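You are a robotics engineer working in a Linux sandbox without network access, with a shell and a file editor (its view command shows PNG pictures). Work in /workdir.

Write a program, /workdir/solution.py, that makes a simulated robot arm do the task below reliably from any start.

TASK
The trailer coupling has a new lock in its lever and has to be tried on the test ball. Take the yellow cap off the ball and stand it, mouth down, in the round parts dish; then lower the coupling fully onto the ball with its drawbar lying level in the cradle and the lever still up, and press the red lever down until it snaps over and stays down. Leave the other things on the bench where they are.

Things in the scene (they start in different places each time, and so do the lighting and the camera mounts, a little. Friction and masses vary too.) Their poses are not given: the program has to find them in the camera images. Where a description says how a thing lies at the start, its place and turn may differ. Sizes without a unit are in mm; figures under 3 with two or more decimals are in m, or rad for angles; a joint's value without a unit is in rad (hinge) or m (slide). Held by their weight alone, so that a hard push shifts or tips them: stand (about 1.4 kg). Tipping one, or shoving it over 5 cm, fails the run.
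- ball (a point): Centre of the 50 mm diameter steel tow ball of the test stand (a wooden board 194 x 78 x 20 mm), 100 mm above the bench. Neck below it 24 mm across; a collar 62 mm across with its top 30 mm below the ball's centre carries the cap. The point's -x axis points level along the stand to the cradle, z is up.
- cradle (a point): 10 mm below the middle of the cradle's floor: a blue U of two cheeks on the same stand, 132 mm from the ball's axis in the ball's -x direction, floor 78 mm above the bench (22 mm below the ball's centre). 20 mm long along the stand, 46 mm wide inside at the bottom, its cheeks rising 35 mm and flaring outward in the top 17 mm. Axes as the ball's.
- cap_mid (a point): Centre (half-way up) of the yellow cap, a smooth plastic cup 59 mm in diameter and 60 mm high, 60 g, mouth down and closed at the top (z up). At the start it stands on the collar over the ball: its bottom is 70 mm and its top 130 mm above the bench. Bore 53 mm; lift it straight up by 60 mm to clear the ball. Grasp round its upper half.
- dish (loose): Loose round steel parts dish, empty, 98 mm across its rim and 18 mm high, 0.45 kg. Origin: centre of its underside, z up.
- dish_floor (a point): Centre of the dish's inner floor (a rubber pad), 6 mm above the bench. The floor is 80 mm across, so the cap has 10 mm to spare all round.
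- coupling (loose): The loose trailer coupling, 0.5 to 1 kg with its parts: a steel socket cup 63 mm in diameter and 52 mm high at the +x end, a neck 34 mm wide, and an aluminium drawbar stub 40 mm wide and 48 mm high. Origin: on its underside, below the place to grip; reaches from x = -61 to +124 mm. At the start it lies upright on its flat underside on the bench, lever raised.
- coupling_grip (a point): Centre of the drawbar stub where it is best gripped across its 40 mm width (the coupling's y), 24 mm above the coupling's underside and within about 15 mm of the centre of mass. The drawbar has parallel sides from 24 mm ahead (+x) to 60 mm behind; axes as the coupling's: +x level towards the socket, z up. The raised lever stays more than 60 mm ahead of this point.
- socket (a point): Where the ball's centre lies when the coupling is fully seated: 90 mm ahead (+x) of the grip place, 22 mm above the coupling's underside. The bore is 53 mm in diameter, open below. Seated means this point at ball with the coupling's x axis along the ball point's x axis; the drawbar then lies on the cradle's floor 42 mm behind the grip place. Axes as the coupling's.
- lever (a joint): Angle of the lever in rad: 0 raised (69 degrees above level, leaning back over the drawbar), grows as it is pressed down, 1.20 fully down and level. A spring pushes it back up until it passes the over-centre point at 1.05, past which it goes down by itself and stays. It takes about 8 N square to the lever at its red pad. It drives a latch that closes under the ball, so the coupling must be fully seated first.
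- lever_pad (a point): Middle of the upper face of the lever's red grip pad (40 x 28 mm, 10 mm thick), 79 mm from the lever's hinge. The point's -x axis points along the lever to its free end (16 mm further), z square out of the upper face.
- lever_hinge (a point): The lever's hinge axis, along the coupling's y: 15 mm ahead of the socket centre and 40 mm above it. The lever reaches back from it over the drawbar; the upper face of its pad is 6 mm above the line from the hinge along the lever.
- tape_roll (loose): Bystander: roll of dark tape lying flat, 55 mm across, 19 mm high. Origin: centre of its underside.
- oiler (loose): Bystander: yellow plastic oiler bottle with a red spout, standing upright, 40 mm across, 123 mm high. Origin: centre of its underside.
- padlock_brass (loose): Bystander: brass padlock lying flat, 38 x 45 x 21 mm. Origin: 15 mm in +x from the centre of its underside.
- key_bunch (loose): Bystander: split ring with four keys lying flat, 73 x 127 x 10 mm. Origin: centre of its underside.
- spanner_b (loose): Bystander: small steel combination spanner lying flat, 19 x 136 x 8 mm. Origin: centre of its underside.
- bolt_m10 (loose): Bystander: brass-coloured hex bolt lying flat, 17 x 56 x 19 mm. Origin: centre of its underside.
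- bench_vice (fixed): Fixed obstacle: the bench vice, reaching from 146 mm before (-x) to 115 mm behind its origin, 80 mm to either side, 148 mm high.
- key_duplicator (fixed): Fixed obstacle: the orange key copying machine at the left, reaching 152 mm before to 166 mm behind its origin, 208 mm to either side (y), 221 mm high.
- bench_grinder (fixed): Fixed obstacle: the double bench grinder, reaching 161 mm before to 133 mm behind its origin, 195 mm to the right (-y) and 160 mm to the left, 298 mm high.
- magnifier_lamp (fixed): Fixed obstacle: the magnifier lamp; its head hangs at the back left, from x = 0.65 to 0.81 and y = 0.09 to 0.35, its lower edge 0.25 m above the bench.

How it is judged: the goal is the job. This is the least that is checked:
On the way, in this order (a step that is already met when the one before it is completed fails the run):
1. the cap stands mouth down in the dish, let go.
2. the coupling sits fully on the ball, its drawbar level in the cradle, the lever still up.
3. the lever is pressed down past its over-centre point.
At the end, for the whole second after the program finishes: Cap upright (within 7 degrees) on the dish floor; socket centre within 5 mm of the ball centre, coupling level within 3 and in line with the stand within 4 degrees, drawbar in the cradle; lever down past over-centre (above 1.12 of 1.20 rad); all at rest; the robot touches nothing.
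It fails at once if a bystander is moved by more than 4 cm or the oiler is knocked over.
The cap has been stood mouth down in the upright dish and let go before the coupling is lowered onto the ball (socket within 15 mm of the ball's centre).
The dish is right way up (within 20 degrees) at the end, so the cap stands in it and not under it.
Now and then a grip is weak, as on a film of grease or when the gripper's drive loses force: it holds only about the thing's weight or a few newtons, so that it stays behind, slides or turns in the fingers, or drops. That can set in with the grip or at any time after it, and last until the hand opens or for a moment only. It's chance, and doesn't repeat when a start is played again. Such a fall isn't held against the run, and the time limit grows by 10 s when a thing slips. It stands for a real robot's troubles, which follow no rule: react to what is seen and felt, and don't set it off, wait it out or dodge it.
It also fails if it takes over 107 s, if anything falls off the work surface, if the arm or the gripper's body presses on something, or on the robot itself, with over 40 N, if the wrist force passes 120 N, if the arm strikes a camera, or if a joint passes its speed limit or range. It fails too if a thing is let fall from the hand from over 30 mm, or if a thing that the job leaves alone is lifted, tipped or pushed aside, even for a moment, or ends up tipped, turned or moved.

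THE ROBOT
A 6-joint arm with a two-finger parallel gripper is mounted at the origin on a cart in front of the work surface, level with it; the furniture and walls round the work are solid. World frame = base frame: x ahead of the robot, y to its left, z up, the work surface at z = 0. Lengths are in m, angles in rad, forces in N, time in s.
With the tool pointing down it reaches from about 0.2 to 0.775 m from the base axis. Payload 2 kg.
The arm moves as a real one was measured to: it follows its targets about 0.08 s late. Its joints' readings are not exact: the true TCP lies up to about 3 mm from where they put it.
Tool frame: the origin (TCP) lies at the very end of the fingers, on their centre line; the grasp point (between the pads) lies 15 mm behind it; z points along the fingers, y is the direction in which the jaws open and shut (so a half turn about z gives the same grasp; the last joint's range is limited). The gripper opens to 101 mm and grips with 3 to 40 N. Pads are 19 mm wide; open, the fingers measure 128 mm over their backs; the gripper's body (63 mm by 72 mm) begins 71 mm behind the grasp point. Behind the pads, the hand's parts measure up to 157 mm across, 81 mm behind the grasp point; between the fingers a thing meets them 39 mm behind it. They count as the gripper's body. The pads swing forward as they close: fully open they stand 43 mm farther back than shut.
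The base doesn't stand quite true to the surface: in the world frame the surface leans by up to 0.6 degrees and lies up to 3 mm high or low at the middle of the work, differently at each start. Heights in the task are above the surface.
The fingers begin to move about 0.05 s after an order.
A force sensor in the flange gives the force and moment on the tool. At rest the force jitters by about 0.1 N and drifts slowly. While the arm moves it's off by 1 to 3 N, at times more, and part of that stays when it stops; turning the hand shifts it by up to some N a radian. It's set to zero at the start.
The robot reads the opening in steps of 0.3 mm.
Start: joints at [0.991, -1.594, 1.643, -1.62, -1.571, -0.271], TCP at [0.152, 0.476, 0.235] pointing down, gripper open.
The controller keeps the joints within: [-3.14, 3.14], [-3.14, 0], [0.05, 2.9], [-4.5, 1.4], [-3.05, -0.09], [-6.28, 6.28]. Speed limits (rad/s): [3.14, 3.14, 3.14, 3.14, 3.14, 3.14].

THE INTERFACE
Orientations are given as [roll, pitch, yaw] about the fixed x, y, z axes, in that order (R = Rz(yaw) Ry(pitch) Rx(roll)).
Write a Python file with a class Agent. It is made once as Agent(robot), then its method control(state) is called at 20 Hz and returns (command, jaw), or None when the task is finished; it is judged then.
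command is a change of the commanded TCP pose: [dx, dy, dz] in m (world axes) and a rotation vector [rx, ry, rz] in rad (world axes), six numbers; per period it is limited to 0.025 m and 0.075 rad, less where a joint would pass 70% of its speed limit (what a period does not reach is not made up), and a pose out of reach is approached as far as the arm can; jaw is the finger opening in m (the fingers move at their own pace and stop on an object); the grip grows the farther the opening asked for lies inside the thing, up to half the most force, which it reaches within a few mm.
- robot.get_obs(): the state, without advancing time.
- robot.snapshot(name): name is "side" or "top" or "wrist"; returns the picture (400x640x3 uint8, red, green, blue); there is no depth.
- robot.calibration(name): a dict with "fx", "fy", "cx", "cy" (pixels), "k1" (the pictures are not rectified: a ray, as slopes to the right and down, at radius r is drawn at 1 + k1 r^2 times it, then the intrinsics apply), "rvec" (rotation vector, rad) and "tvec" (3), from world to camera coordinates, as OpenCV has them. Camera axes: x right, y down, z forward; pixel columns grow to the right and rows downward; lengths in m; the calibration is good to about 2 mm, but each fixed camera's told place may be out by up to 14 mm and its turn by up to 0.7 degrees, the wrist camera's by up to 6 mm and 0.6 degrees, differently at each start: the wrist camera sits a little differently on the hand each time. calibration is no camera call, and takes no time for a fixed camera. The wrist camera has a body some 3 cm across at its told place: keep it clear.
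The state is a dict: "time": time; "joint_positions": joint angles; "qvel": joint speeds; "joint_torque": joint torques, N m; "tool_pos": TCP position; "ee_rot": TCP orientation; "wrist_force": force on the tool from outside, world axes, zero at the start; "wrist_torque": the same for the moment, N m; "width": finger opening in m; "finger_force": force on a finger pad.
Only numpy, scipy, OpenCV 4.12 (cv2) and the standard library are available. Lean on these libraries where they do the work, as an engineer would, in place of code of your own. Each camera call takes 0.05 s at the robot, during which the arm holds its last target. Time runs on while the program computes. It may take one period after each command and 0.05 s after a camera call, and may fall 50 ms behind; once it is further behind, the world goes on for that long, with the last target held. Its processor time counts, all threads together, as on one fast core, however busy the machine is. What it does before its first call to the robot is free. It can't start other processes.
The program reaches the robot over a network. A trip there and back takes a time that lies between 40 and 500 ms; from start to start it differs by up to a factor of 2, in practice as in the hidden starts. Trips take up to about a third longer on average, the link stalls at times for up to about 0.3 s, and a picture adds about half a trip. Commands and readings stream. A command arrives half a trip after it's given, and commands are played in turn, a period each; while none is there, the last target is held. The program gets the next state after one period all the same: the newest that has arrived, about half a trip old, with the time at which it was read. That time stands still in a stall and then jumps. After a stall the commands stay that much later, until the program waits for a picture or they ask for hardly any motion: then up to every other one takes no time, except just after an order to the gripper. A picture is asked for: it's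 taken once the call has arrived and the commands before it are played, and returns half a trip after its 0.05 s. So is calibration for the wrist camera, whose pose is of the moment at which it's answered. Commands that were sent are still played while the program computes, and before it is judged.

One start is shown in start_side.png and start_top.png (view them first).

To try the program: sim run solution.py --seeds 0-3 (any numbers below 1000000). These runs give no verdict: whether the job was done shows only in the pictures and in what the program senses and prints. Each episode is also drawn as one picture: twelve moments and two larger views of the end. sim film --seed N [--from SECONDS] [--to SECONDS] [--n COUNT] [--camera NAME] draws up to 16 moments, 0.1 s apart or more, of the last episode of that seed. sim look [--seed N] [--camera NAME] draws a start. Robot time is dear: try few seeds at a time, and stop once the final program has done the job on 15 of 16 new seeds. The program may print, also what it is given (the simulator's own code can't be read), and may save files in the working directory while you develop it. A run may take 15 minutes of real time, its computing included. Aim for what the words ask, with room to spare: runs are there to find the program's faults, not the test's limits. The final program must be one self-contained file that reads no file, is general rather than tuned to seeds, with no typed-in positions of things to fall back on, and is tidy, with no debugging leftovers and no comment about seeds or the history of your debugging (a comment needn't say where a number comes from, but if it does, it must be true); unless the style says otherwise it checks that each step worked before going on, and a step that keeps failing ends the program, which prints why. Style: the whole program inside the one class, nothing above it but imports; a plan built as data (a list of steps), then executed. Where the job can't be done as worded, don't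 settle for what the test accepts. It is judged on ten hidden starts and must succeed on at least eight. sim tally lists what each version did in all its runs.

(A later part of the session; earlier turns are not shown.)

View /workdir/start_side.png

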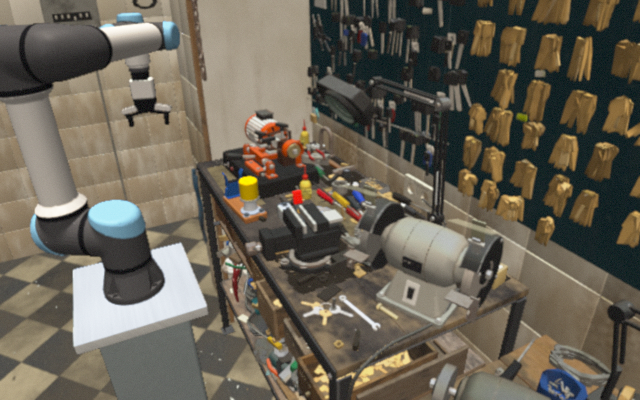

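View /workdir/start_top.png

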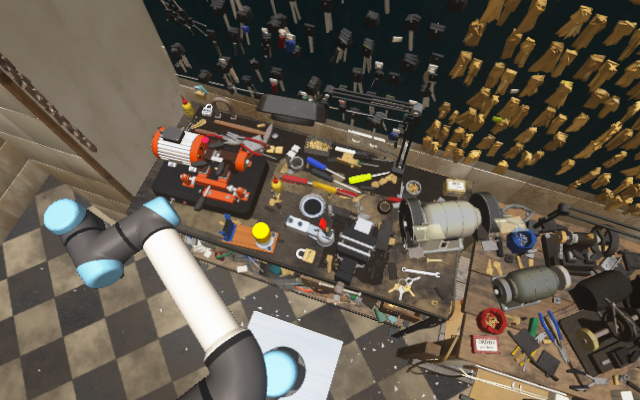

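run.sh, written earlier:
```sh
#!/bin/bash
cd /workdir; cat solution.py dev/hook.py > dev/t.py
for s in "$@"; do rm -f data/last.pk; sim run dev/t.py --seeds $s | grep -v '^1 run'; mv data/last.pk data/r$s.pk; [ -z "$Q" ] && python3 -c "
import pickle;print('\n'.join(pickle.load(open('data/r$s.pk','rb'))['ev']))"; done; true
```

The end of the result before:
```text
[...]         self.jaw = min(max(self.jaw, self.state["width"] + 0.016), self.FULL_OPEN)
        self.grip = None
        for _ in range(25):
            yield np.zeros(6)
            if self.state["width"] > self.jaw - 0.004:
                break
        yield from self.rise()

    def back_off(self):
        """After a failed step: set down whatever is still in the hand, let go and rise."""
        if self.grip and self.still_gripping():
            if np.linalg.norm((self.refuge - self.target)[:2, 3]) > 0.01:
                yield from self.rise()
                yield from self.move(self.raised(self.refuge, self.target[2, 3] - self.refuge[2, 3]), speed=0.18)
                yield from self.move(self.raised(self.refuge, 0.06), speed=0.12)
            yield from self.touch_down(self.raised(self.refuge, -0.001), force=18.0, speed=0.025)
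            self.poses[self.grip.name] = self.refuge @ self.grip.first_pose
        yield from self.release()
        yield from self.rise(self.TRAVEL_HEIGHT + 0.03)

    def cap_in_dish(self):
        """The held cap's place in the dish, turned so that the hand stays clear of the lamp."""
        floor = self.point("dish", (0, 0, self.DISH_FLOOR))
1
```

```bash
cd /workdir; PYTHONPATH=dev python3 - <<'E'
from ed import *
rep('("seat coupling", self.seat_coupling, "find coupling")','("seat coupling", self.seat_coupling, "check seat")')
repl('        view = yield from self.look_at(self.point("coupling", (0.02','        self.require(self.lever == lever','''        before = self.poses["coupling"], self.lever
        self.poses["coupling"] = self.seat_pose()
        view = yield from self.look_at(self.point("coupling", (0.02, 0, 0.04)), self.grip_yaw("stand"))
        self.lever = self.seen_lever(view)
        found = self.fit([view], {"coupling": self.ON_STAND, "stand": self.AT_KNOWN_HEIGHT})["coupling"] > self.GOOD_FIT
        if not found:
            self.poses["coupling"], self.lever = before
        offset = np.linalg.inv(self.seat_pose()) @ self.poses["coupling"]
        seated = self.socket_error() < 0.0045 and self.tilt(offset) < 0.04 and abs(self.heading(offset)) < 0.06
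        self.require(found and seated, "the coupling is not seated")
''')
rep('[0.001])))\n\n','[0.001])))\n')
rep('''        self.poses["coupling"] = seat
        yield from self.release()''','''        yield from self.release()''')
rep('''        self.require(quality > self.GOOD_FIT and turn < max_turn and slide < max_slide, f"the {name} has slipped in the fingers")
''','''        usable = quality > self.GOOD_FIT and turn < max_turn and slide < max_slide
        self.require(usable, f"the {name} has slipped in the fingers")
''')
rep('''        parts = [(points * (1, side, 1), colour) for points, colour in ((links, None), (finger, "dark")) for side in (1, -1)]
''','''        parts = [(points * (1, side, 1), colour)
                 for points, colour in ((links, None), (finger, "dark")) for side in (1, -1)]
''')
rep('''            return [np.sum((self.project(view, poses.get(owner, view.base), rows[:, :3], mount) - rows[:, 5:7]) * rows[:, 3:5], axis=1)
                    for view, owner, rows in sightings]
''','''            distances = []
            for view, owner, rows in sightings:
                model, normals, edges = rows[:, :3], rows[:, 3:5], rows[:, 5:7]
                pixels = self.project(view, poses.get(owner, view.base), model, mount)
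                distances.append(np.sum((pixels - edges) * normals, axis=1))
            return distances
''')
save()
E
echo 'STEP,AT,DUR,OPEN="seat coupling",3.3,.35,.002' > dev/i1.py
Q=1 X="dev/inj.py dev/i1.py" dev/run.sh 7 ; python3 dev/sum.py 7
echo 'STEP,AT,DUR,OPEN="seat coupling",.2,.35,.002' > dev/i1.py
X="dev/inj.py dev/i1.py" dev/run.sh 8 | sed -n '1,9p;/== seat/,$p' | grep -v match | cut -c1-130 | head -50; python3 dev/sum.py 8
```

```text
seed 7: ran (60.55 s, 0.97 s of it while the program computed)
  peaks (forces smoothed over 0.04 s; joint_speed as a share of its limit): {'wrist_N': 100.32, 'joint_speed': 0.51}
  printed:
    37.2 s: 'seat coupling' failed: the coupling has slipped out of the fingers
    39.3 s: 'check seat' failed: the coupling is not seated
    Done after 59.1 s.
seed 7 drawn, picture: /workdir/pics/film_27_7.png
7 minq {'stand': 0.76, 'coupling': 0.86, 'dish': 0.87, 'cap': 0.85} socket [ 0.3  0.2 -0.5] rot [ 0.1 -0.3  0.2] cap 0.3 F {'pick cap': 15, 'place cap': 17, 'pick coupling': 15, 'seat coupling': 109, 'press lever': 11}
seed 8: ran (64.73 s, 2.31 s of it while the program computed)
  peaks (forces smoothed over 0.04 s; joint_speed as a share of its limit): {'wrist_N': 23.25, 'joint_speed': 0.47}
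  printed:
    32.4 s: 'seat coupling' failed: the coupling has slipped out of the fingers
    34.9 s: 'check seat' failed: the coupling is not seated
    Done after 63.3 s.
seed 8 drawn, picture: /workdir/pics/film_28_8.png
0.1 == survey
31.9 == seat coupling
32.4 !! FAIL the coupling has slipped out of the fingers
33.6 == check seat
34.9   fit coupling 0.16 [473.8, 146.1, 79.2, -0.1, 0.3, -84.8] d [-0.6, -1.1, 1.0, -0.0, 0.5, 1.0]
34.9   fit stand 0.98 [481.4, 55.6, 0.5, -0.0, -0.1, -85.9] d [-0.0, -0.1, 0.1, 0.0, 0.0, -0.1]
34.9 !! FAIL the coupling is not seated
35.3 == find coupling
36.6   fit coupling 0.23 [387.2, 269.0, 56.1, -0.2, -0.1, -93.4] d [-3.8, 1.6, -0.0, 0.0, -0.0, -0.3]
40.0   fit coupling 0.87 [386.1, 265.7, -0.3, -0.1, 0.1, -93.7] d [0.4, -0.9, -0.3, -0.1, 0.1, 2.3]
40.0 == find stand
43.9   fit stand 0.86 [481.5, 55.7, 0.9, -0.0, -0.1, -85.8] d [-0.1, 0.0, 0.4, -0.0, 0.0, 0.1]
43.9 == pick coupling
48.0   fit coupling 0.92 [385.4, 265.5, 14.3, -0.4, -0.3, -93.7] d [0.1, -0.0, 0.2, -0.2, -0.4, -0.0]
48.0 == seat coupling
50.1   fit coupling 0.94 [474.3, 145.9, 138.4, -0.3, -0.3, -85.8] d [-0.3, -0.0, 0.4, -0.2, -0.2, 0.0]
54.6   fit coupling 0.93 [474.8, 145.6, 77.8, -0.2, -0.3, -85.7] d [-0.1, -0.1, 0.4, -0.2, -0.2, 0.1]
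55.5 == check seat
56.4   fit coupling 0.91 [474.9, 145.3, 77.7, -0.1, -0.6, -85.9] d [0.3, -0.1, -1.0, -0.0, -0.5, -0.0]
56.4   fit stand 0.96 [481.4, 55.6, 0.9, -0.0, -0.1, -86.0] d [0.1, -0.1, -0.0, 0.0, -0.0, -0.1]
56.4 == press lever
62.4 == check lever
63.3   fit coupling 0.94 [474.9, 144.9, 76.8, -0.2, -0.9, -85.9] d [0.6, -0.3, -1.9, -0.2, -0.8, 0.1]
63.3   fit stand 0.95 [481.4, 55.7, 0.9, -0.0, -0.1, -86.0] d [-0.0, -0.0, -0.0, 0.0, -0.0, -0.0]
8 minq {'stand': 0.83, 'coupling': 0.16, 'dish': 0.89, 'cap': 0.9} socket [ 0.4 -0.  -0.7] rot [-0.2 -0.8  0.1] cap 0.6 F {'place cap': 20, 'seat coupling': 32, 'press lever': 12}
```

```bash
cd /workdir; python3 dev/tr.py 7 34.6 37.6 2;  python3 -c "
import pickle;print('\n'.join(pickle.load(open('data/r7.pk','rb'))['ev']))" | sed -n '/== seat/,$p' | head -16
```

```text
34.66 seat cou [377.4 314.0 145.6] tz 141.9 F [-0.2 -0.2 -8.8] M [10.1 -3.1  1.5] w 39.5/26 ff 21.2
34.76 seat cou [377.5 314.0 145.4] tz 138.9 F [-0.3 -0.3 -7.6] M [10.1 -2.1  2.1] w 39.5/26 ff 21.2
34.86 seat cou [377.5 314.0 143.4] tz 136.0 F [-0.7  0.1 -8.9] M [ 9.9 -3.1  1.3] w 39.5/26 ff 21.2
34.96 seat cou [377.4 314.0 140.4] tz 133.0 F [-0.4  0.2 -8.7] M [11.0 -3.6 -1.5] w 39.5/26 ff 21.2
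35.05 seat cou [377.9 314.2 138.4] tz 130.1 F [0.0 0.1 0.4] M [-0.7 -0.3  0.1] w 42.0/26 ff 0.0
35.15 seat cou [377.9 314.2 135.7] tz 127.2 F [-0.1  0.0  0.7] M [ 0.7  2.0 -0.1] w 42.0/26 ff 0.0
35.26 seat cou [377.9 314.2 132.6] tz 124.2 F [-0.2  0.3 -0.0] M [0.1 2.3 0.0] w 42.0/26 ff 0.0
35.35 seat cou [377.9 314.2 129.9] tz 121.3 F [-0.2  0.3  0.4] M [ 3.1  2.6 -0.4] w 38.9/26 ff 0.0
35.46 seat cou [378.1 314.2 126.7] tz 119.8 F [-2.8 -3.2 23.0] M [-119.3   99.7   -1.5] w 26.7/26 ff 11.8
35.55 seat cou [378.7 314.4 126.2] tz 119.8 F [-17.0 -10.6  60.5] M [-342.7  592.7    2.3] w 26.7/26 ff 30.1
35.66 seat cou [380.0 315.0 125.7] tz 119.8 F [-25.1 -14.8  97.1] M [-466.4  868.2  -16.9] w 26.7/26 ff 48.6
35.76 seat cou [380.4 315.2 125.7] tz 119.8 F [-25.1 -14.7  96.5] M [-465.4  867.4  -18.8] w 27.0/26 ff 48.4
35.86 seat cou [380.4 315.2 125.7] tz 119.8 F [-24.9 -14.8  95.9] M [-461.4  859.2  -17.2] w 27.0/26 ff 48.0
35.96 seat cou [380.4 315.2 125.7] tz 119.8 F [-24.9 -14.8  95.9] M [-459.1  862.7  -16.7] w 27.0/26 ff 48.0
36.06 seat cou [380.4 315.2 125.7] tz 119.8 F [-25.1 -15.0  95.7] M [-460.6  861.2  -16.4] w 27.0/26 ff 48.0
36.16 seat cou [380.4 315.2 125.7] tz 119.8 F [-24.8 -15.0  95.8] M [-459.0  861.7  -17.6] w 27.0/26 ff 48.0
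36.26 seat cou [380.4 315.2 125.7] tz 119.8 F [-24.8 -15.0  95.9] M [-460.5  859.6  -17.3] w 27.0/26 ff 48.0
36.36 seat cou [380.4 315.2 125.7] tz 119.8 F [-24.8 -14.7  95.9] M [-459.4  861.0  -15.6] w 27.0/26 ff 48.0
36.45 seat cou [380.4 315.2 125.7] tz 119.8 F [-24.8 -15.0  95.9] M [-459.1  861.7  -17.2] w 27.0/26 ff 48.0
36.56 seat cou [380.4 315.2 125.7] tz 119.8 F [-25.0 -14.7  95.6] M [-460.6  860.8  -18.7] w 27.0/26 ff 48.0
36.66 seat cou [380.4 315.2 125.7] tz 119.8 F [-24.9 -14.8  95.8] M [-460.8  859.4  -18.8] w 27.0/26 ff 48.0
36.75 seat cou [380.4 315.2 125.7] tz 119.8 F [-24.9 -14.7  95.7] M [-460.2  861.9  -17.8] w 27.0/26 ff 48.0
36.86 seat cou [380.4 315.2 125.7] tz 119.8 F [-24.6 -14.8  96.0] M [-459.1  861.6  -18.6] w 27.0/26 ff 48.0
36.95 seat cou [380.4 315.2 125.7] tz 119.8 F [-24.8 -14.8  95.6] M [-459.0  860.9  -17.6] w 27.0/43 ff 48.0
37.34 seat cou [380.4 315.2 125.7] tz 119.8 F [-24.9 -14.9  95.9] M [-459.9  858.9  -17.9] w 27.0/43 ff 48.0
37.44 seat cou [380.4 315.2 125.7] tz 119.8 F [-20.9 -12.6  81.1] M [-384.5  712.2  -17.6] w 27.5/43 ff 40.0
37.53 seat cou [380.6 314.8 123.6] tz 119.8 F [-1.2 -3.1 24.9] M [-118.9   63.4   11.0] w 38.3/43 ff 12.7
31.7 == seat coupling
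34.3   fit coupling 0.96 [377.3, 314.2, 139.2, -0.2, 0.3, -94.1] d [-0.2, 0.0, -0.3, -0.1, 0.2, 0.1]
37.2 !! FAIL the coupling has slipped out of the fingers
38.4 == check seat
39.3   fit coupling 0.93 [380.8, 313.1, 80.4, 0.0, -0.1, -95.1] d [0.9, 3.2, 0.3, 0.0, -0.2, -1.0]
39.3   fit stand 0.76 [372.8, 219.2, 2.0, 0.0, 0.1, -94.5] d [5.3, 2.0, 0.0, 0.0, 0.0, -0.3]
39.3 !! FAIL the coupling is not seated
39.7 == find coupling
40.5   fit coupling 0.95 [380.8, 313.2, 80.3, 0.1, -0.1, -95.1] d [-0.1, 0.0, -0.1, 0.1, 0.0, 0.0]
40.5 == find stand
41.4   fit stand 0.96 [373.1, 225.2, 2.1, 0.0, 0.1, -94.5] d [-6.0, -0.1, 0.1, 0.0, 0.0, -0.0]
41.4 == pick coupling
45.0   fit coupling 0.94 [380.2, 313.6, 94.8, -0.2, 0.5, -95.0] d [-0.6, -0.0, 0.2, -0.2, 0.7, 0.1]
45.0 == seat coupling
46.0   fit coupling 0.93 [379.7, 315.2, 139.8, -0.2, 0.8, -94.5] d [-0.7, -0.0, 0.3, -0.1, 0.7, 0.0]
50.4   fit coupling 0.94 [380.1, 315.1, 80.5, -0.1, 0.5, -94.4] d [-0.4, -0.1, 0.2, -0.2, 0.4, 0.1]
```

```bash
cd /workdir; PYTHONPATH=dev python3 - <<'E'
from ed import *
repl('        blocked = yield from self.touch_down(self.raised(self.tool_for(seat), 0.004)','        yield from self.check_hold(max_turn=0.35)','''        # The quick part stops at less than the coupling's weight, so that it also stops if that drops out.
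        yield from self.touch_down(self.raised(self.tool_for(seat), 0.005), force=4.0, speed=0.025)
        self.require_grip()
        yield from self.touch_down(self.raised(self.tool_for(seat), -0.004), force=6.0)
''')
rep('''            if self.state["wrist_force"][2] - rest > force:
                break''','''            if self.state["wrist_force"][2] - rest > force or (self.grip and not self.still_gripping()):
                break''')
rep('''        found = self.fit([view], {"coupling": self.ON_STAND, "stand": self.AT_KNOWN_HEIGHT})["coupling"] > self.GOOD_FIT
''','''        for _ in range(2):  # each hides part of the other, so the second pass starts from truer outlines
            quality = self.fit([view], {"coupling": self.ON_STAND, "stand": self.AT_KNOWN_HEIGHT})
        found = quality["coupling"] > self.GOOD_FIT
''')
save()
E
echo 'STEP,AT,DUR,OPEN="seat coupling",3.3,.35,.002' > dev/i1.py
Q=1 X="dev/inj.py dev/i1.py" dev/run.sh 7 ; python3 dev/sum.py 7; Q=1 dev/run.sh 48;python3 dev/sum.py 48; sed -n '345,$p' solution.py
```

```text
seed 7: ran (67.64 s, 1.66 s of it while the program computed)
  peaks (forces smoothed over 0.04 s; joint_speed as a share of its limit): {'wrist_N': 14.78, 'joint_speed': 0.51}
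  printed:
    14.3 s: 'pick cap' failed: the cap has slipped out of the fingers
    46.9 s: 'seat coupling' failed: the coupling has slipped out of the fingers
    55.8 s: 'check lever' failed: the coupling is not seated
    57.1 s: 'check seat' failed: the lever is down
    59.2 s: 'pick coupling' failed: the lever is down, so the coupling may be latched
    61.5 s: 'pick coupling' failed: the lever is down, so the coupling may be latched
    63.7 s: 'pick coupling' failed: the lever is down, so the coupling may be latched
    65.8 s: 'pick coupling' failed: the lever is down, so the coupling may be latched
    Giving up: 'pick coupling' failed 4 times.
seed 7 drawn, picture: /workdir/pics/film_29_7.png
7 minq {'stand': 0.78, 'coupling': 0.85, 'dish': 0.87, 'cap': 0.36} socket [ 1.7 -0.2 -0.8] rot [ 0.1 -0.3  0.1] cap 0.8 F {'pick cap': 14, 'place cap': 16, 'pick coupling': 19, 'press lever': 11}
seed 48: ran (51.2 s, 0.98 s of it while the program computed)
  peaks (forces smoothed over 0.04 s; joint_speed as a share of its limit): {'wrist_N': 15.14, 'joint_speed': 0.44}
  printed:
    13.6 s: 'pick cap' failed: the grip on the cap is weak
    Done after 49.8 s.
seed 48 drawn, picture: /workdir/pics/film_30_48.png
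48 minq {'stand': 0.84, 'coupling': 0.91, 'dish': 0.64, 'cap': 0.73} socket [ 0.4  0.1 -0.6] rot [-0.  -1.2  0.1] cap 0.4 F {'place cap': 17, 'seat coupling': 22}
            self.poses[self.grip.name] = self.refuge @ self.grip.first_pose
        yield from self.release()
        yield from self.rise(self.TRAVEL_HEIGHT + 0.03)

    def cap_in_dish(self):
        """The held cap's place in the dish, turned so that the hand stays clear of the lamp."""
        floor = self.point("dish", (0, 0, self.DISH_FLOOR))
        turn = self.heading(self.tool_down(floor, self.yaw_clear_of_lamp(floor)) @ self.grip.first_pose)
        return self.pose(floor, turn)

    def seat_pose(self):
        return self.poses["stand"] @ self.pose((-self.SOCKET[0], 0, self.CRADLE_FLOOR))

    def press_pose(self, angle, radius):
        """Tool pose that puts the shut fingers' rear edge on the lever's pad."""
        edge = self.poses["coupling"] @ self.lever_pose(angle) @ (-radius, 0, 0.006, 1)
        ahead = self.poses["coupling"][:3, 0]
        return self.tool_down(edge[:3] + self.PAD_HALF_WIDTH * ahead, self.grip_yaw("coupling"))

    def tool_for(self, goal):
        """Tool pose that brings the held thing to the goal."""
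        return goal @ np.linalg.inv(self.grip.pose)

    def grip_yaw(self, name):
        """Hand yaw that puts the camera behind the thing, away from the ball and the lever."""
        return self.heading(self.poses[name]) + np.pi

    def yaw_clear_of_lamp(self, point):
        """A hand yaw for a round thing: jaws along x unless the lamp is then in the way."""
        outline = self.box((-20, 20), (-70, 70), (0, 0)), self.box((80, 120), (-35, 5), (0, 0))
        for yaw in np.radians((90, 120, 150, 180)):
            corners = self.apply(self.tool_down(point, yaw), np.vstack(outline) / 1000)[:, :2]
            if np.linalg.norm(corners - np.clip(corners, *self.LAMP), axis=1).min() > 0.02:
                break
        return yaw

    @staticmethod
    def finger_setback(width):
        """How far behind the TCP the finger tips stand: they swing on 55 mm links."""
        return 0.055 * (0.998 - np.sqrt(1 - (0.058 + width / 0.110) ** 2))

    def pad_depth(self, width):
        return self.PAD_HALF_LENGTH + self.finger_setback(width)

    # ------------------------------------------------------------------ motion

    def step_to(self, pose):
        turn = Rotation.from_matrix(pose[:3, :3] @ self.target[:3, :3].T).as_rotvec()
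        command = np.r_[pose[:3, 3] - self.target[:3, 3], turn]
        self.target = pose
        return command

    def move(self, goal, speed=0.25):
        """A straight move with a smooth start and stop, at up to the given mean speed."""
        start = self.target
        distance = np.linalg.norm(goal[:3, 3] - start[:3, 3])
        angle = Rotation.from_matrix(goal[:3, :3] @ start[:3, :3].T).magnitude()
        duration = max(distance / speed, angle / 0.8, np.sqrt(distance / 0.4), np.sqrt(angle / 2.0))
        steps = int(duration / self.PERIOD) + 1
        for share in (1 - np.cos(np.pi * np.arange(1, steps + 1) / steps)) / 2:
            yield self.step_to(self.between(start, goal, share))

    def rise(self, height=TRAVEL_HEIGHT):
        yield from self.move(self.raised(self.target, max(0.0, height - self.target[2, 3])))

    def travel(self, goal):
        """Up, across and straight down."""
        height = max(self.TRAVEL_HEIGHT, goal[2, 3] + 0.025)
        yield from self.rise(height)
        yield from self.move(self.raised(goal, height - goal[2, 3]))
        yield from self.move(goal, speed=0.18)

    def wait(self, seconds):
        for _ in range(round(seconds / self.PERIOD)):
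            yield np.zeros(6)

    def settle(self):
        """Wait until the readings show the arm at rest: on its target, or held off it by a load."""
        start = self.state["time"]
        for _ in range(40):
            yield np.zeros(6)
            error = np.linalg.norm(self.state["tool_pos"] - self.target[:3, 3])
            patience = 0.2 if error < 0.0012 else 0.7
            if self.state["time"] - start > patience and np.abs(self.state["qvel"]).max() < 0.006:
                return

    def look_at(self, point, yaw, height=TRAVEL_HEIGHT):
        """Take a wrist picture with the point in the clear part of the frame."""
        self.jaw = self.FULL_OPEN
        height = max(height, point[2] + 0.11)
        camera_height = height - self.mount[2, 3] - point[2]
        lead = self.mount[0, 3] - 0.33 * camera_height
        position = np.r_[point[:2] - lead * np.array([np.cos(yaw), np.sin(yaw)]), height]
        position[:2] = np.clip(position[:2], *self.VIEWING_AREA)
        yield from self.move(self.tool_down(position, yaw))
        yield from self.settle()
        view = self.snapshot("wrist")
        # The controller drops motion that it cannot make in time, so start afresh from the true pose.
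        error = np.linalg.inv(self.target) @ view.base
        if np.linalg.norm(error[:3, 3]) > 0.001 or abs(self.heading(error)) > 0.005:
            self.target = view.base
        return view

    # ------------------------------------------------------------------ geometry

    @staticmethod
    def pose(position, yaw=0.0, pitch=0.0, roll=0.0):
        matrix = np.eye(4)
        matrix[:3, :3] = Rotation.from_euler("xyz", (roll, pitch, yaw)).as_matrix()
        matrix[:3, 3] = position
        return matrix

    @staticmethod
    def nudge(vector):
        """Pose from a shift and a rotation vector."""
        matrix = np.eye(4)
        matrix[:3, :3] = cv2.Rodrigues(np.array(vector[3:], float))[0]
        matrix[:3, 3] = vector[:3]
        return matrix

    @staticmethod
    def apply(pose, points):
        return points @ pose[:3, :3].T + pose[:3, 3]

    @staticmethod
    def heading(pose):
        return np.arctan2(pose[1, 0], pose[0, 0])

    @staticmethod
    def tilt(pose):
        return np.arccos(np.clip(pose[2, 2], -1, 1))

    def between(self, start, goal, share):
        turn = Rotation.from_matrix(goal[:3, :3] @ start[:3, :3].T).as_rotvec()
        pose = self.nudge(np.r_[0, 0, 0, share * turn]) @ start
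        pose[:3, 3] = start[:3, 3] + share * (goal - start)[:3, 3]
        return pose

    def raised(self, pose, height):
        return self.pose((0, 0, height)) @ pose

    def tool_down(self, position, yaw):
        return self.pose(position, yaw, roll=np.pi)

    def tool_pose(self):
        return self.pose(self.state["tool_pos"], *self.state["ee_rot"][::-1])

    def told_pose(self, camera):
        lens = self.lenses[camera]
        return np.linalg.inv(self.nudge(np.r_[lens["tvec"], lens["rvec"]]))

    def point(self, name, local=(0, 0, 0)):
        return self.apply(self.poses[name], np.array(local, float))

    def lever_pose(self, angle):
        """The lever's frame in the coupling's: origin on the hinge, -x to the free end."""
        return self.pose(self.HINGE, pitch=self.LEVER_DOWN - angle)

    # ------------------------------------------------------------------ what things look like

    @staticmethod
    def box(xs, ys, zs, radius=0.0):
        """Points whose convex hull is a box, its edges rounded by the radius."""
        cores = [(low + radius, high - radius) for low, high in (xs, ys, zs)]
        corners = np.array(list(itertools.product(*cores)), float)
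        if not radius:
            return corners
        ways = np.array([way for way in itertools.product((-1, 0, 1), repeat=3) if any(way)])
        ways = ways / np.linalg.norm(ways, axis=1, keepdims=True)
        return (corners[:, None] + radius * ways).reshape(-1, 3)

    @staticmethod
    def turned(profile, x=0.0, sides=36):
        """Points of a body of revolution about a vertical axis, from (radius, height) pairs."""
        angles = np.linspace(0, 2 * np.pi, sides, endpoint=False)
        return np.array([(x + r * np.cos(a), r * np.sin(a), z) for r, z in profile for a in angles])

    def make_shapes(self):
        """Convex parts of each thing, nearest first: (points, colour), no colour if it only hides."""
        box, turned = self.box, self.turned
        ball = [(25 * np.cos(a), 100 + 25 * np.sin(a)) for a in np.linspace(-1, 1.5, 9)]
        return {
            "cap": [(turned([(29.4, 0), (29.4, 56), (25.5, 60)]), "yellow")],
            "lever": [
                (box((-95, -55), (-14, 14), (-4, 6), 4), "red"),
                (box((-60, 6), (-16, 16), (-8, 8)), None),
            ],
            "coupling": [
                (turned([(8.5, 49.5), (8.5, 55)], -45, 6), "dark"),
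                (turned([(8.5, 49.5), (8.5, 55)], -8, 6), "dark"),
                (box((-62, -57), (-21, 21), (0, 49)), None),
                (box((20, 62), (-22, 22), (0, 46)), None),
                (box((-60, 24), (-19.7, 19.7), (0, 48), 4), "metal"),
                (turned([(33.5, 4), (33.5, 6), (31.5, 32), (28, 44), (20, 52)], 90), "metal"),
            ],
            "stand": [
                (turned(ball, sides=24), None),
                (turned([(31, 66), (31, 70)]), None),
                (box((-142, -122), (24, 39), (70, 113)), None),
                (box((-142, -122), (-39, -24), (70, 113)), None),
                (box((-142, -122), (-23, 23), (77, 78)), "dark"),
                (box((-142, -122), (-33, 33), (24, 78)), None),
                (box((-148, -116), (-33, 33), (20, 25)), "blue"),
                (box((15, 38), (-37, 37), (20, 28)), None),
                (turned([(32.5, 20), (32.5, 26)]), "metal"),
                (box((-151.7, 41.7), (-38.7, 38.7), (0, 20), 2), "wood"),
            ],
            "dish": [
                (turned([(34, 6)]), "dark"),
                (turned([(42, 0), (49, 17), (49, 18)]), "metal"),
            ],
        }

    def hand_shape(self, width):
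        """The fingers, and the links that only hide things, in the tool frame."""
        gap, tip = 500 * width, -1000 * self.finger_setback(width)
        knuckle = self.box((-16, 16), (gap + 2, gap + 31), (tip - 55, tip - 33))
        links = np.vstack((knuckle, self.box((-16, 16), (0, 35), (-100, -85))))
        finger = self.box((-9.5, 9.5), (gap, gap + 12.8), (tip - 30, tip))
        parts = [(points * (1, side, 1), colour)
                 for points, colour in ((links, None), (finger, "dark")) for side in (1, -1)]
        return parts + [(self.box((-30, 30), (-36, 36), (-120, -86)), None)]

    def make_templates(self):
        """Per thing, groups of (points, colour, weight); a negative weight marks its surroundings."""
        def grid(xs, ys, z):
            return np.array(list(itertools.product(xs, ys, [z])), float)

        def ring(radius, z, x=0.0, count=16):
            return self.turned([(radius, z)], x, count)

        return {
            "cap": [(np.vstack((ring(24, 60), ring(10, 60, count=4))), "yellow", 0.6), (ring(22, 5, count=8), "yellow", 0.4)],
            "stand": [
                (grid(range(-112, -35, 15), (-33, 0, 33), 20), "wood", 0.4),
                (grid(range(-105, -35, 15), (-50, 50), 10), "wood", -0.3),
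                (grid((-138, -126), (-30, 30), 100), "blue", 0.2),
                (grid((-119,), (-25, 0, 25), 26), "blue", 0.2),
                (grid((-28, -23), (-12, 0, 12), 28), "metal", 0.2),
                (grid((-120, -28), (-12, 0, 12), 27), "wood", -0.3),
            ],
            "coupling": [
                (grid(range(-52, 50, 10), (-13, 13), 48), "metal", 0.5),
                (ring(24, 30, 90, 8), "metal", 0.2),
                (grid((-45, -8), (0,), 55), "metal", -0.15),
                (grid(range(-52, 40, 15), (-33, 33), 24), "metal", -0.4),
                (grid((76, 80), (-7, 7), 138), "red", 0.3),
            ],
            "dish": [
                (ring(47, 18, count=24), "metal", 0.5), (ring(37, 6, count=24), "metal", 0.5),
                (ring(26, 6), "metal", -0.5), (ring(57, 18), "metal", -0.5),
            ],
        }

    # ------------------------------------------------------------------ vision

    def snapshot(self, camera):
        image = self.robot.snapshot(camera)
        self.state = self.robot.get_obs()
        on_hand = camera == "wrist"
        base = self.tool_pose() if on_hand else self.told_pose(camera)
        return SimpleNamespace(image=image, lens=self.lenses[camera], base=base, on_hand=on_hand, width=self.state["width"])

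    def project(self, view, pose, points, mount=None):
        """Pixels of points given in the frame of a pose."""
        camera = view.base @ (self.mount if mount is None else mount) if view.on_hand else view.base
        local = self.apply(np.linalg.inv(camera) @ pose, points)
        slopes = np.clip(local[:, :2] / np.maximum(local[:, 2:], 0.01), -1.3, 1.3)
        lens = view.lens
        slopes *= 1 + lens["k1"] * np.sum(slopes ** 2, axis=1, keepdims=True)
        return (slopes * (lens["fx"], lens["fy"]) + (lens["cx"], lens["cy"])).astype(float)

    def sample(self, channel, view, pose, points):
        """A picture channel's values at points given in the frame of a pose."""
        return cv2.remap(channel, self.project(view, pose, points)[None].astype(np.float32), None, cv2.INTER_LINEAR)

    def colour_masks(self, view):
        """Per colour, which pixels have it; "seen" marks those that the hand does not hide."""
        hsv = cv2.cvtColor(view.image, cv2.COLOR_RGB2HSV)
        masks = {
            "metal": cv2.inRange(hsv, (0, 0, 135), (180, 40, 255)),
            "yellow": cv2.inRange(hsv, (23, 90, 120), (34, 255, 255)),
            "wood": cv2.inRange(hsv, (10, 95, 120), (18, 215, 255)),
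            "blue": cv2.inRange(hsv, (98, 100, 50), (118, 255, 255)),
            "red": cv2.inRange(hsv, (0, 150, 80), (4, 255, 255)) | cv2.inRange(hsv, (175, 150, 80), (180, 255, 255)),
        }
        seen = np.full(hsv.shape[:2], 255, np.uint8)
        if view.on_hand:
            for points, _ in self.hand_shape(view.width):
                cv2.fillConvexPoly(seen, cv2.convexHull(self.project(view, view.base, points / 1000).astype(np.int32)), 0)
        masks["seen"] = seen
        return {colour: cv2.blur((mask & seen) / np.float32(255), (2, 2)) for colour, mask in masks.items()}

    def match(self, name, views, area, height=0.0):
        """Best (score, pose) of a thing's template, standing at the height within the area."""
        yaws = [0.0] if name in ("cap", "dish") else np.radians(np.arange(-180, 180, 4))
        cell, margin = 0.003, 50
        xs, ys = (np.arange(low - margin * cell, high + (margin + 1) * cell, cell) for low, high in area.T)
        rows, columns = len(xs) - 2 * margin, len(ys) - 2 * margin
        plane = np.stack(np.meshgrid(xs, ys, [height], indexing="ij"), -1).reshape(-1, 3)
        masks = [self.colour_masks(view) for view in views]
        scores = np.zeros((len(yaws), rows, columns), np.float32)
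        for points, colour, weight in self.templates[name]:
            found = seen = 0
            for view, mask in zip(views, masks):
                pixels = self.project(view, self.pose((0, 0, points[0, 2] / 1000)), plane)
                pixels = pixels.astype(np.float32).reshape(len(xs), len(ys), 2)
                found += cv2.remap(mask[colour], pixels, None, cv2.INTER_LINEAR)
                seen += cv2.remap(mask["seen"], pixels, None, cv2.INTER_LINEAR)
            evidence = weight / len(points) * found / np.maximum(seen, 1)
            for score, yaw in zip(scores, yaws):
                cells = np.rint(self.apply(self.pose((0, 0, 0), yaw), points)[:, :2] / 1000 / cell).astype(int)
                for i, j in cells + margin:
                    score += evidence[i:i + rows, j:j + columns]
        turn, i, j = np.unravel_index(scores.argmax(), scores.shape)
        return scores.max(), self.pose((xs[i + margin], ys[j + margin], height), yaws[turn])

    def search(self, name, views):
        """Look for a thing that has moved, on the bench or on something; return how well it fits."""
        heights = np.arange(0, 0.101, 0.0125) if name != "stand" else [0.0]
        matches = sorted((self.match(name, views, self.SEARCH_AREA, height) for height in heights), key=lambda found: -found[0])
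        guesses = [pose @ self.pose((0, 0, 0), pitch=pitch) for pitch in (0, 0.25, -0.25) for _, pose in matches[:2]]
        return self.fit_best(name, views, guesses, self.FALLEN)

    def fit_best(self, name, views, guesses, spread):
        """Fit from one guess after another, keep the best and return its share."""
        results = []
        for guess in guesses:
            self.poses[name] = guess
            share = self.fit(views, {name: spread})[name]
            if share <= self.SURE_FIT or results:
                share = self.fit(views, {name: spread})[name]
            results.append((share, self.poses[name]))
            if share > self.SURE_FIT:
                break
        share, self.poses[name] = max(results, key=lambda result: result[0])
        return share

    def scene_parts(self, view):
        """All parts as (owner, pose, points in m, colour), those that hide others first."""
        parts = [("hand", view.base, points / 1000, colour) for points, colour in self.hand_shape(view.width)]
        for name in ("cap", "coupling", "stand", "dish"):
            shape = [(points / 1000, colour) for points, colour in self.shapes[name]]
            if name == "coupling":
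                lever = self.lever_pose(self.lever)
                shape = [(self.apply(lever, points / 1000), colour) for points, colour in self.shapes["lever"]] + shape
            parts += [(name, self.poses[name], points, colour) for points, colour in shape]
        return parts

    def find_edges(self, view, names, reach):
        """Walk round each part's expected outline and look across it for the true edge.

        Returns per thing an array of rows: model point (3), outline normal (2), edge pixel (2),
        and 1 if an edge was found there.
        """
        height, width = view.image.shape[:2]
        hidden = np.zeros((height, width), np.uint8)
        image = view.image.astype(np.float32)
        offsets = np.arange(-reach - 1, reach + 1.01, 0.5)
        edges = {}
        for owner, pose, points, colour in self.scene_parts(view):
            pixels = self.project(view, pose, points)
            hull = cv2.convexHull(pixels.astype(np.float32), returnPoints=False)[:, 0]
            if colour and owner in names:
                loop = np.r_[hull, hull[0]]
                sides = np.diff(pixels[loop], axis=0)
                lengths = np.linalg.norm(sides, axis=1)
                ends = np.r_[0, np.cumsum(lengths)]
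                stops = np.arange(1, ends[-1], 3.0)
                side = np.searchsorted(ends, stops) - 1
                model = np.column_stack([np.interp(stops, ends, axis) for axis in points[loop].T])
                normals = sides[side, ::-1] * (1, -1) / lengths[side, None]
                at = self.project(view, pose, model)
                keep = np.all((at > reach + 2) & (at < (width - reach - 3, height - reach - 3)), axis=1)
                keep[keep] = hidden[at[keep, 1].astype(int), at[keep, 0].astype(int)] == 0
                if keep.any():
                    model, normals, at = model[keep], normals[keep], at[keep]
                    across = (at[:, None] + offsets[:, None] * normals[:, None]).astype(np.float32)
                    profile = cv2.remap(image, across, None, cv2.INTER_LINEAR) @ self.CONTRAST[colour]
                    drop = profile[:, :-2] - profile[:, 2:]
                    peak = np.argmax(drop[:, 1:-1] * np.exp(-0.5 * (offsets[2:-2] / reach) ** 2), axis=1) + 1
                    before, top, after = (drop[np.arange(len(peak)), peak + k] for k in (-1, 0, 1))
                    found = (top > 9) & (top >= before) & (top >= after)
                    shift = offsets[peak + 1] + found * 0.25 * (after - before) / np.maximum(2 * top - before - after, 1e-3)
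                    edges.setdefault(owner, []).append(np.column_stack((model, normals, at + shift[:, None] * normals, found)))
            outline = np.rint(pixels[hull]).astype(np.int32)
            cv2.fillConvexPoly(hidden, outline, 1)
            cv2.polylines(hidden, [outline], True, 1, 3)
        return {owner: np.vstack(rows) for owner, rows in edges.items()}

    def fit(self, views, spreads, calibrate=False):
        """Refine the poses of the named things; return the share of each outline that fits."""
        names = list(spreads)
        starts, start_mount = dict(self.poses), self.mount
        spread = np.array([spreads[name] for name in names] + [self.MOUNT_SPREAD] * calibrate)

        def unpack(vector):
            nudges = [self.nudge(row) for row in vector.reshape(-1, 6) * spread]
            poses = {name: starts[name] @ nudge for name, nudge in zip(names, nudges)}
            return poses, start_mount @ nudges[-1] if calibrate else start_mount

        def misses(vector, sightings):
            poses, mount = unpack(vector)
            distances = []
            for view, owner, rows in sightings:
                model, normals, edges = rows[:, :3], rows[:, 3:5], rows[:, 5:7]
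                pixels = self.project(view, poses.get(owner, view.base), model, mount)
                distances.append(np.sum((pixels - edges) * normals, axis=1))
            return distances

        vector = np.zeros(spread.size)
        for reach in (10, 6, 4, 2.5):
            sightings = [(view, owner, rows) for view in views
                         for owner, rows in self.find_edges(view, names + ["hand"] * calibrate, reach).items()]
            if not sightings:
                return dict.fromkeys(names, 0.0)
            found = np.concatenate([rows[:, 7] for _, _, rows in sightings])
            vector = least_squares(
                lambda v: np.r_[0.4 * found * np.arcsinh(np.concatenate(misses(v, sightings)) * 6 / reach), v],
                vector, max_nfev=4).x
            poses, self.mount = unpack(vector)
            self.poses.update(poses)
        good = {name: [] for name in names + ["hand"]}
        for (_, owner, rows), miss in zip(sightings, misses(vector, sightings)):
            good[owner].extend(rows[:, 7] * (np.abs(miss) < 1.5))
        return {name: np.sum(good[name]) / max(len(good[name]), 20) for name in names}
```

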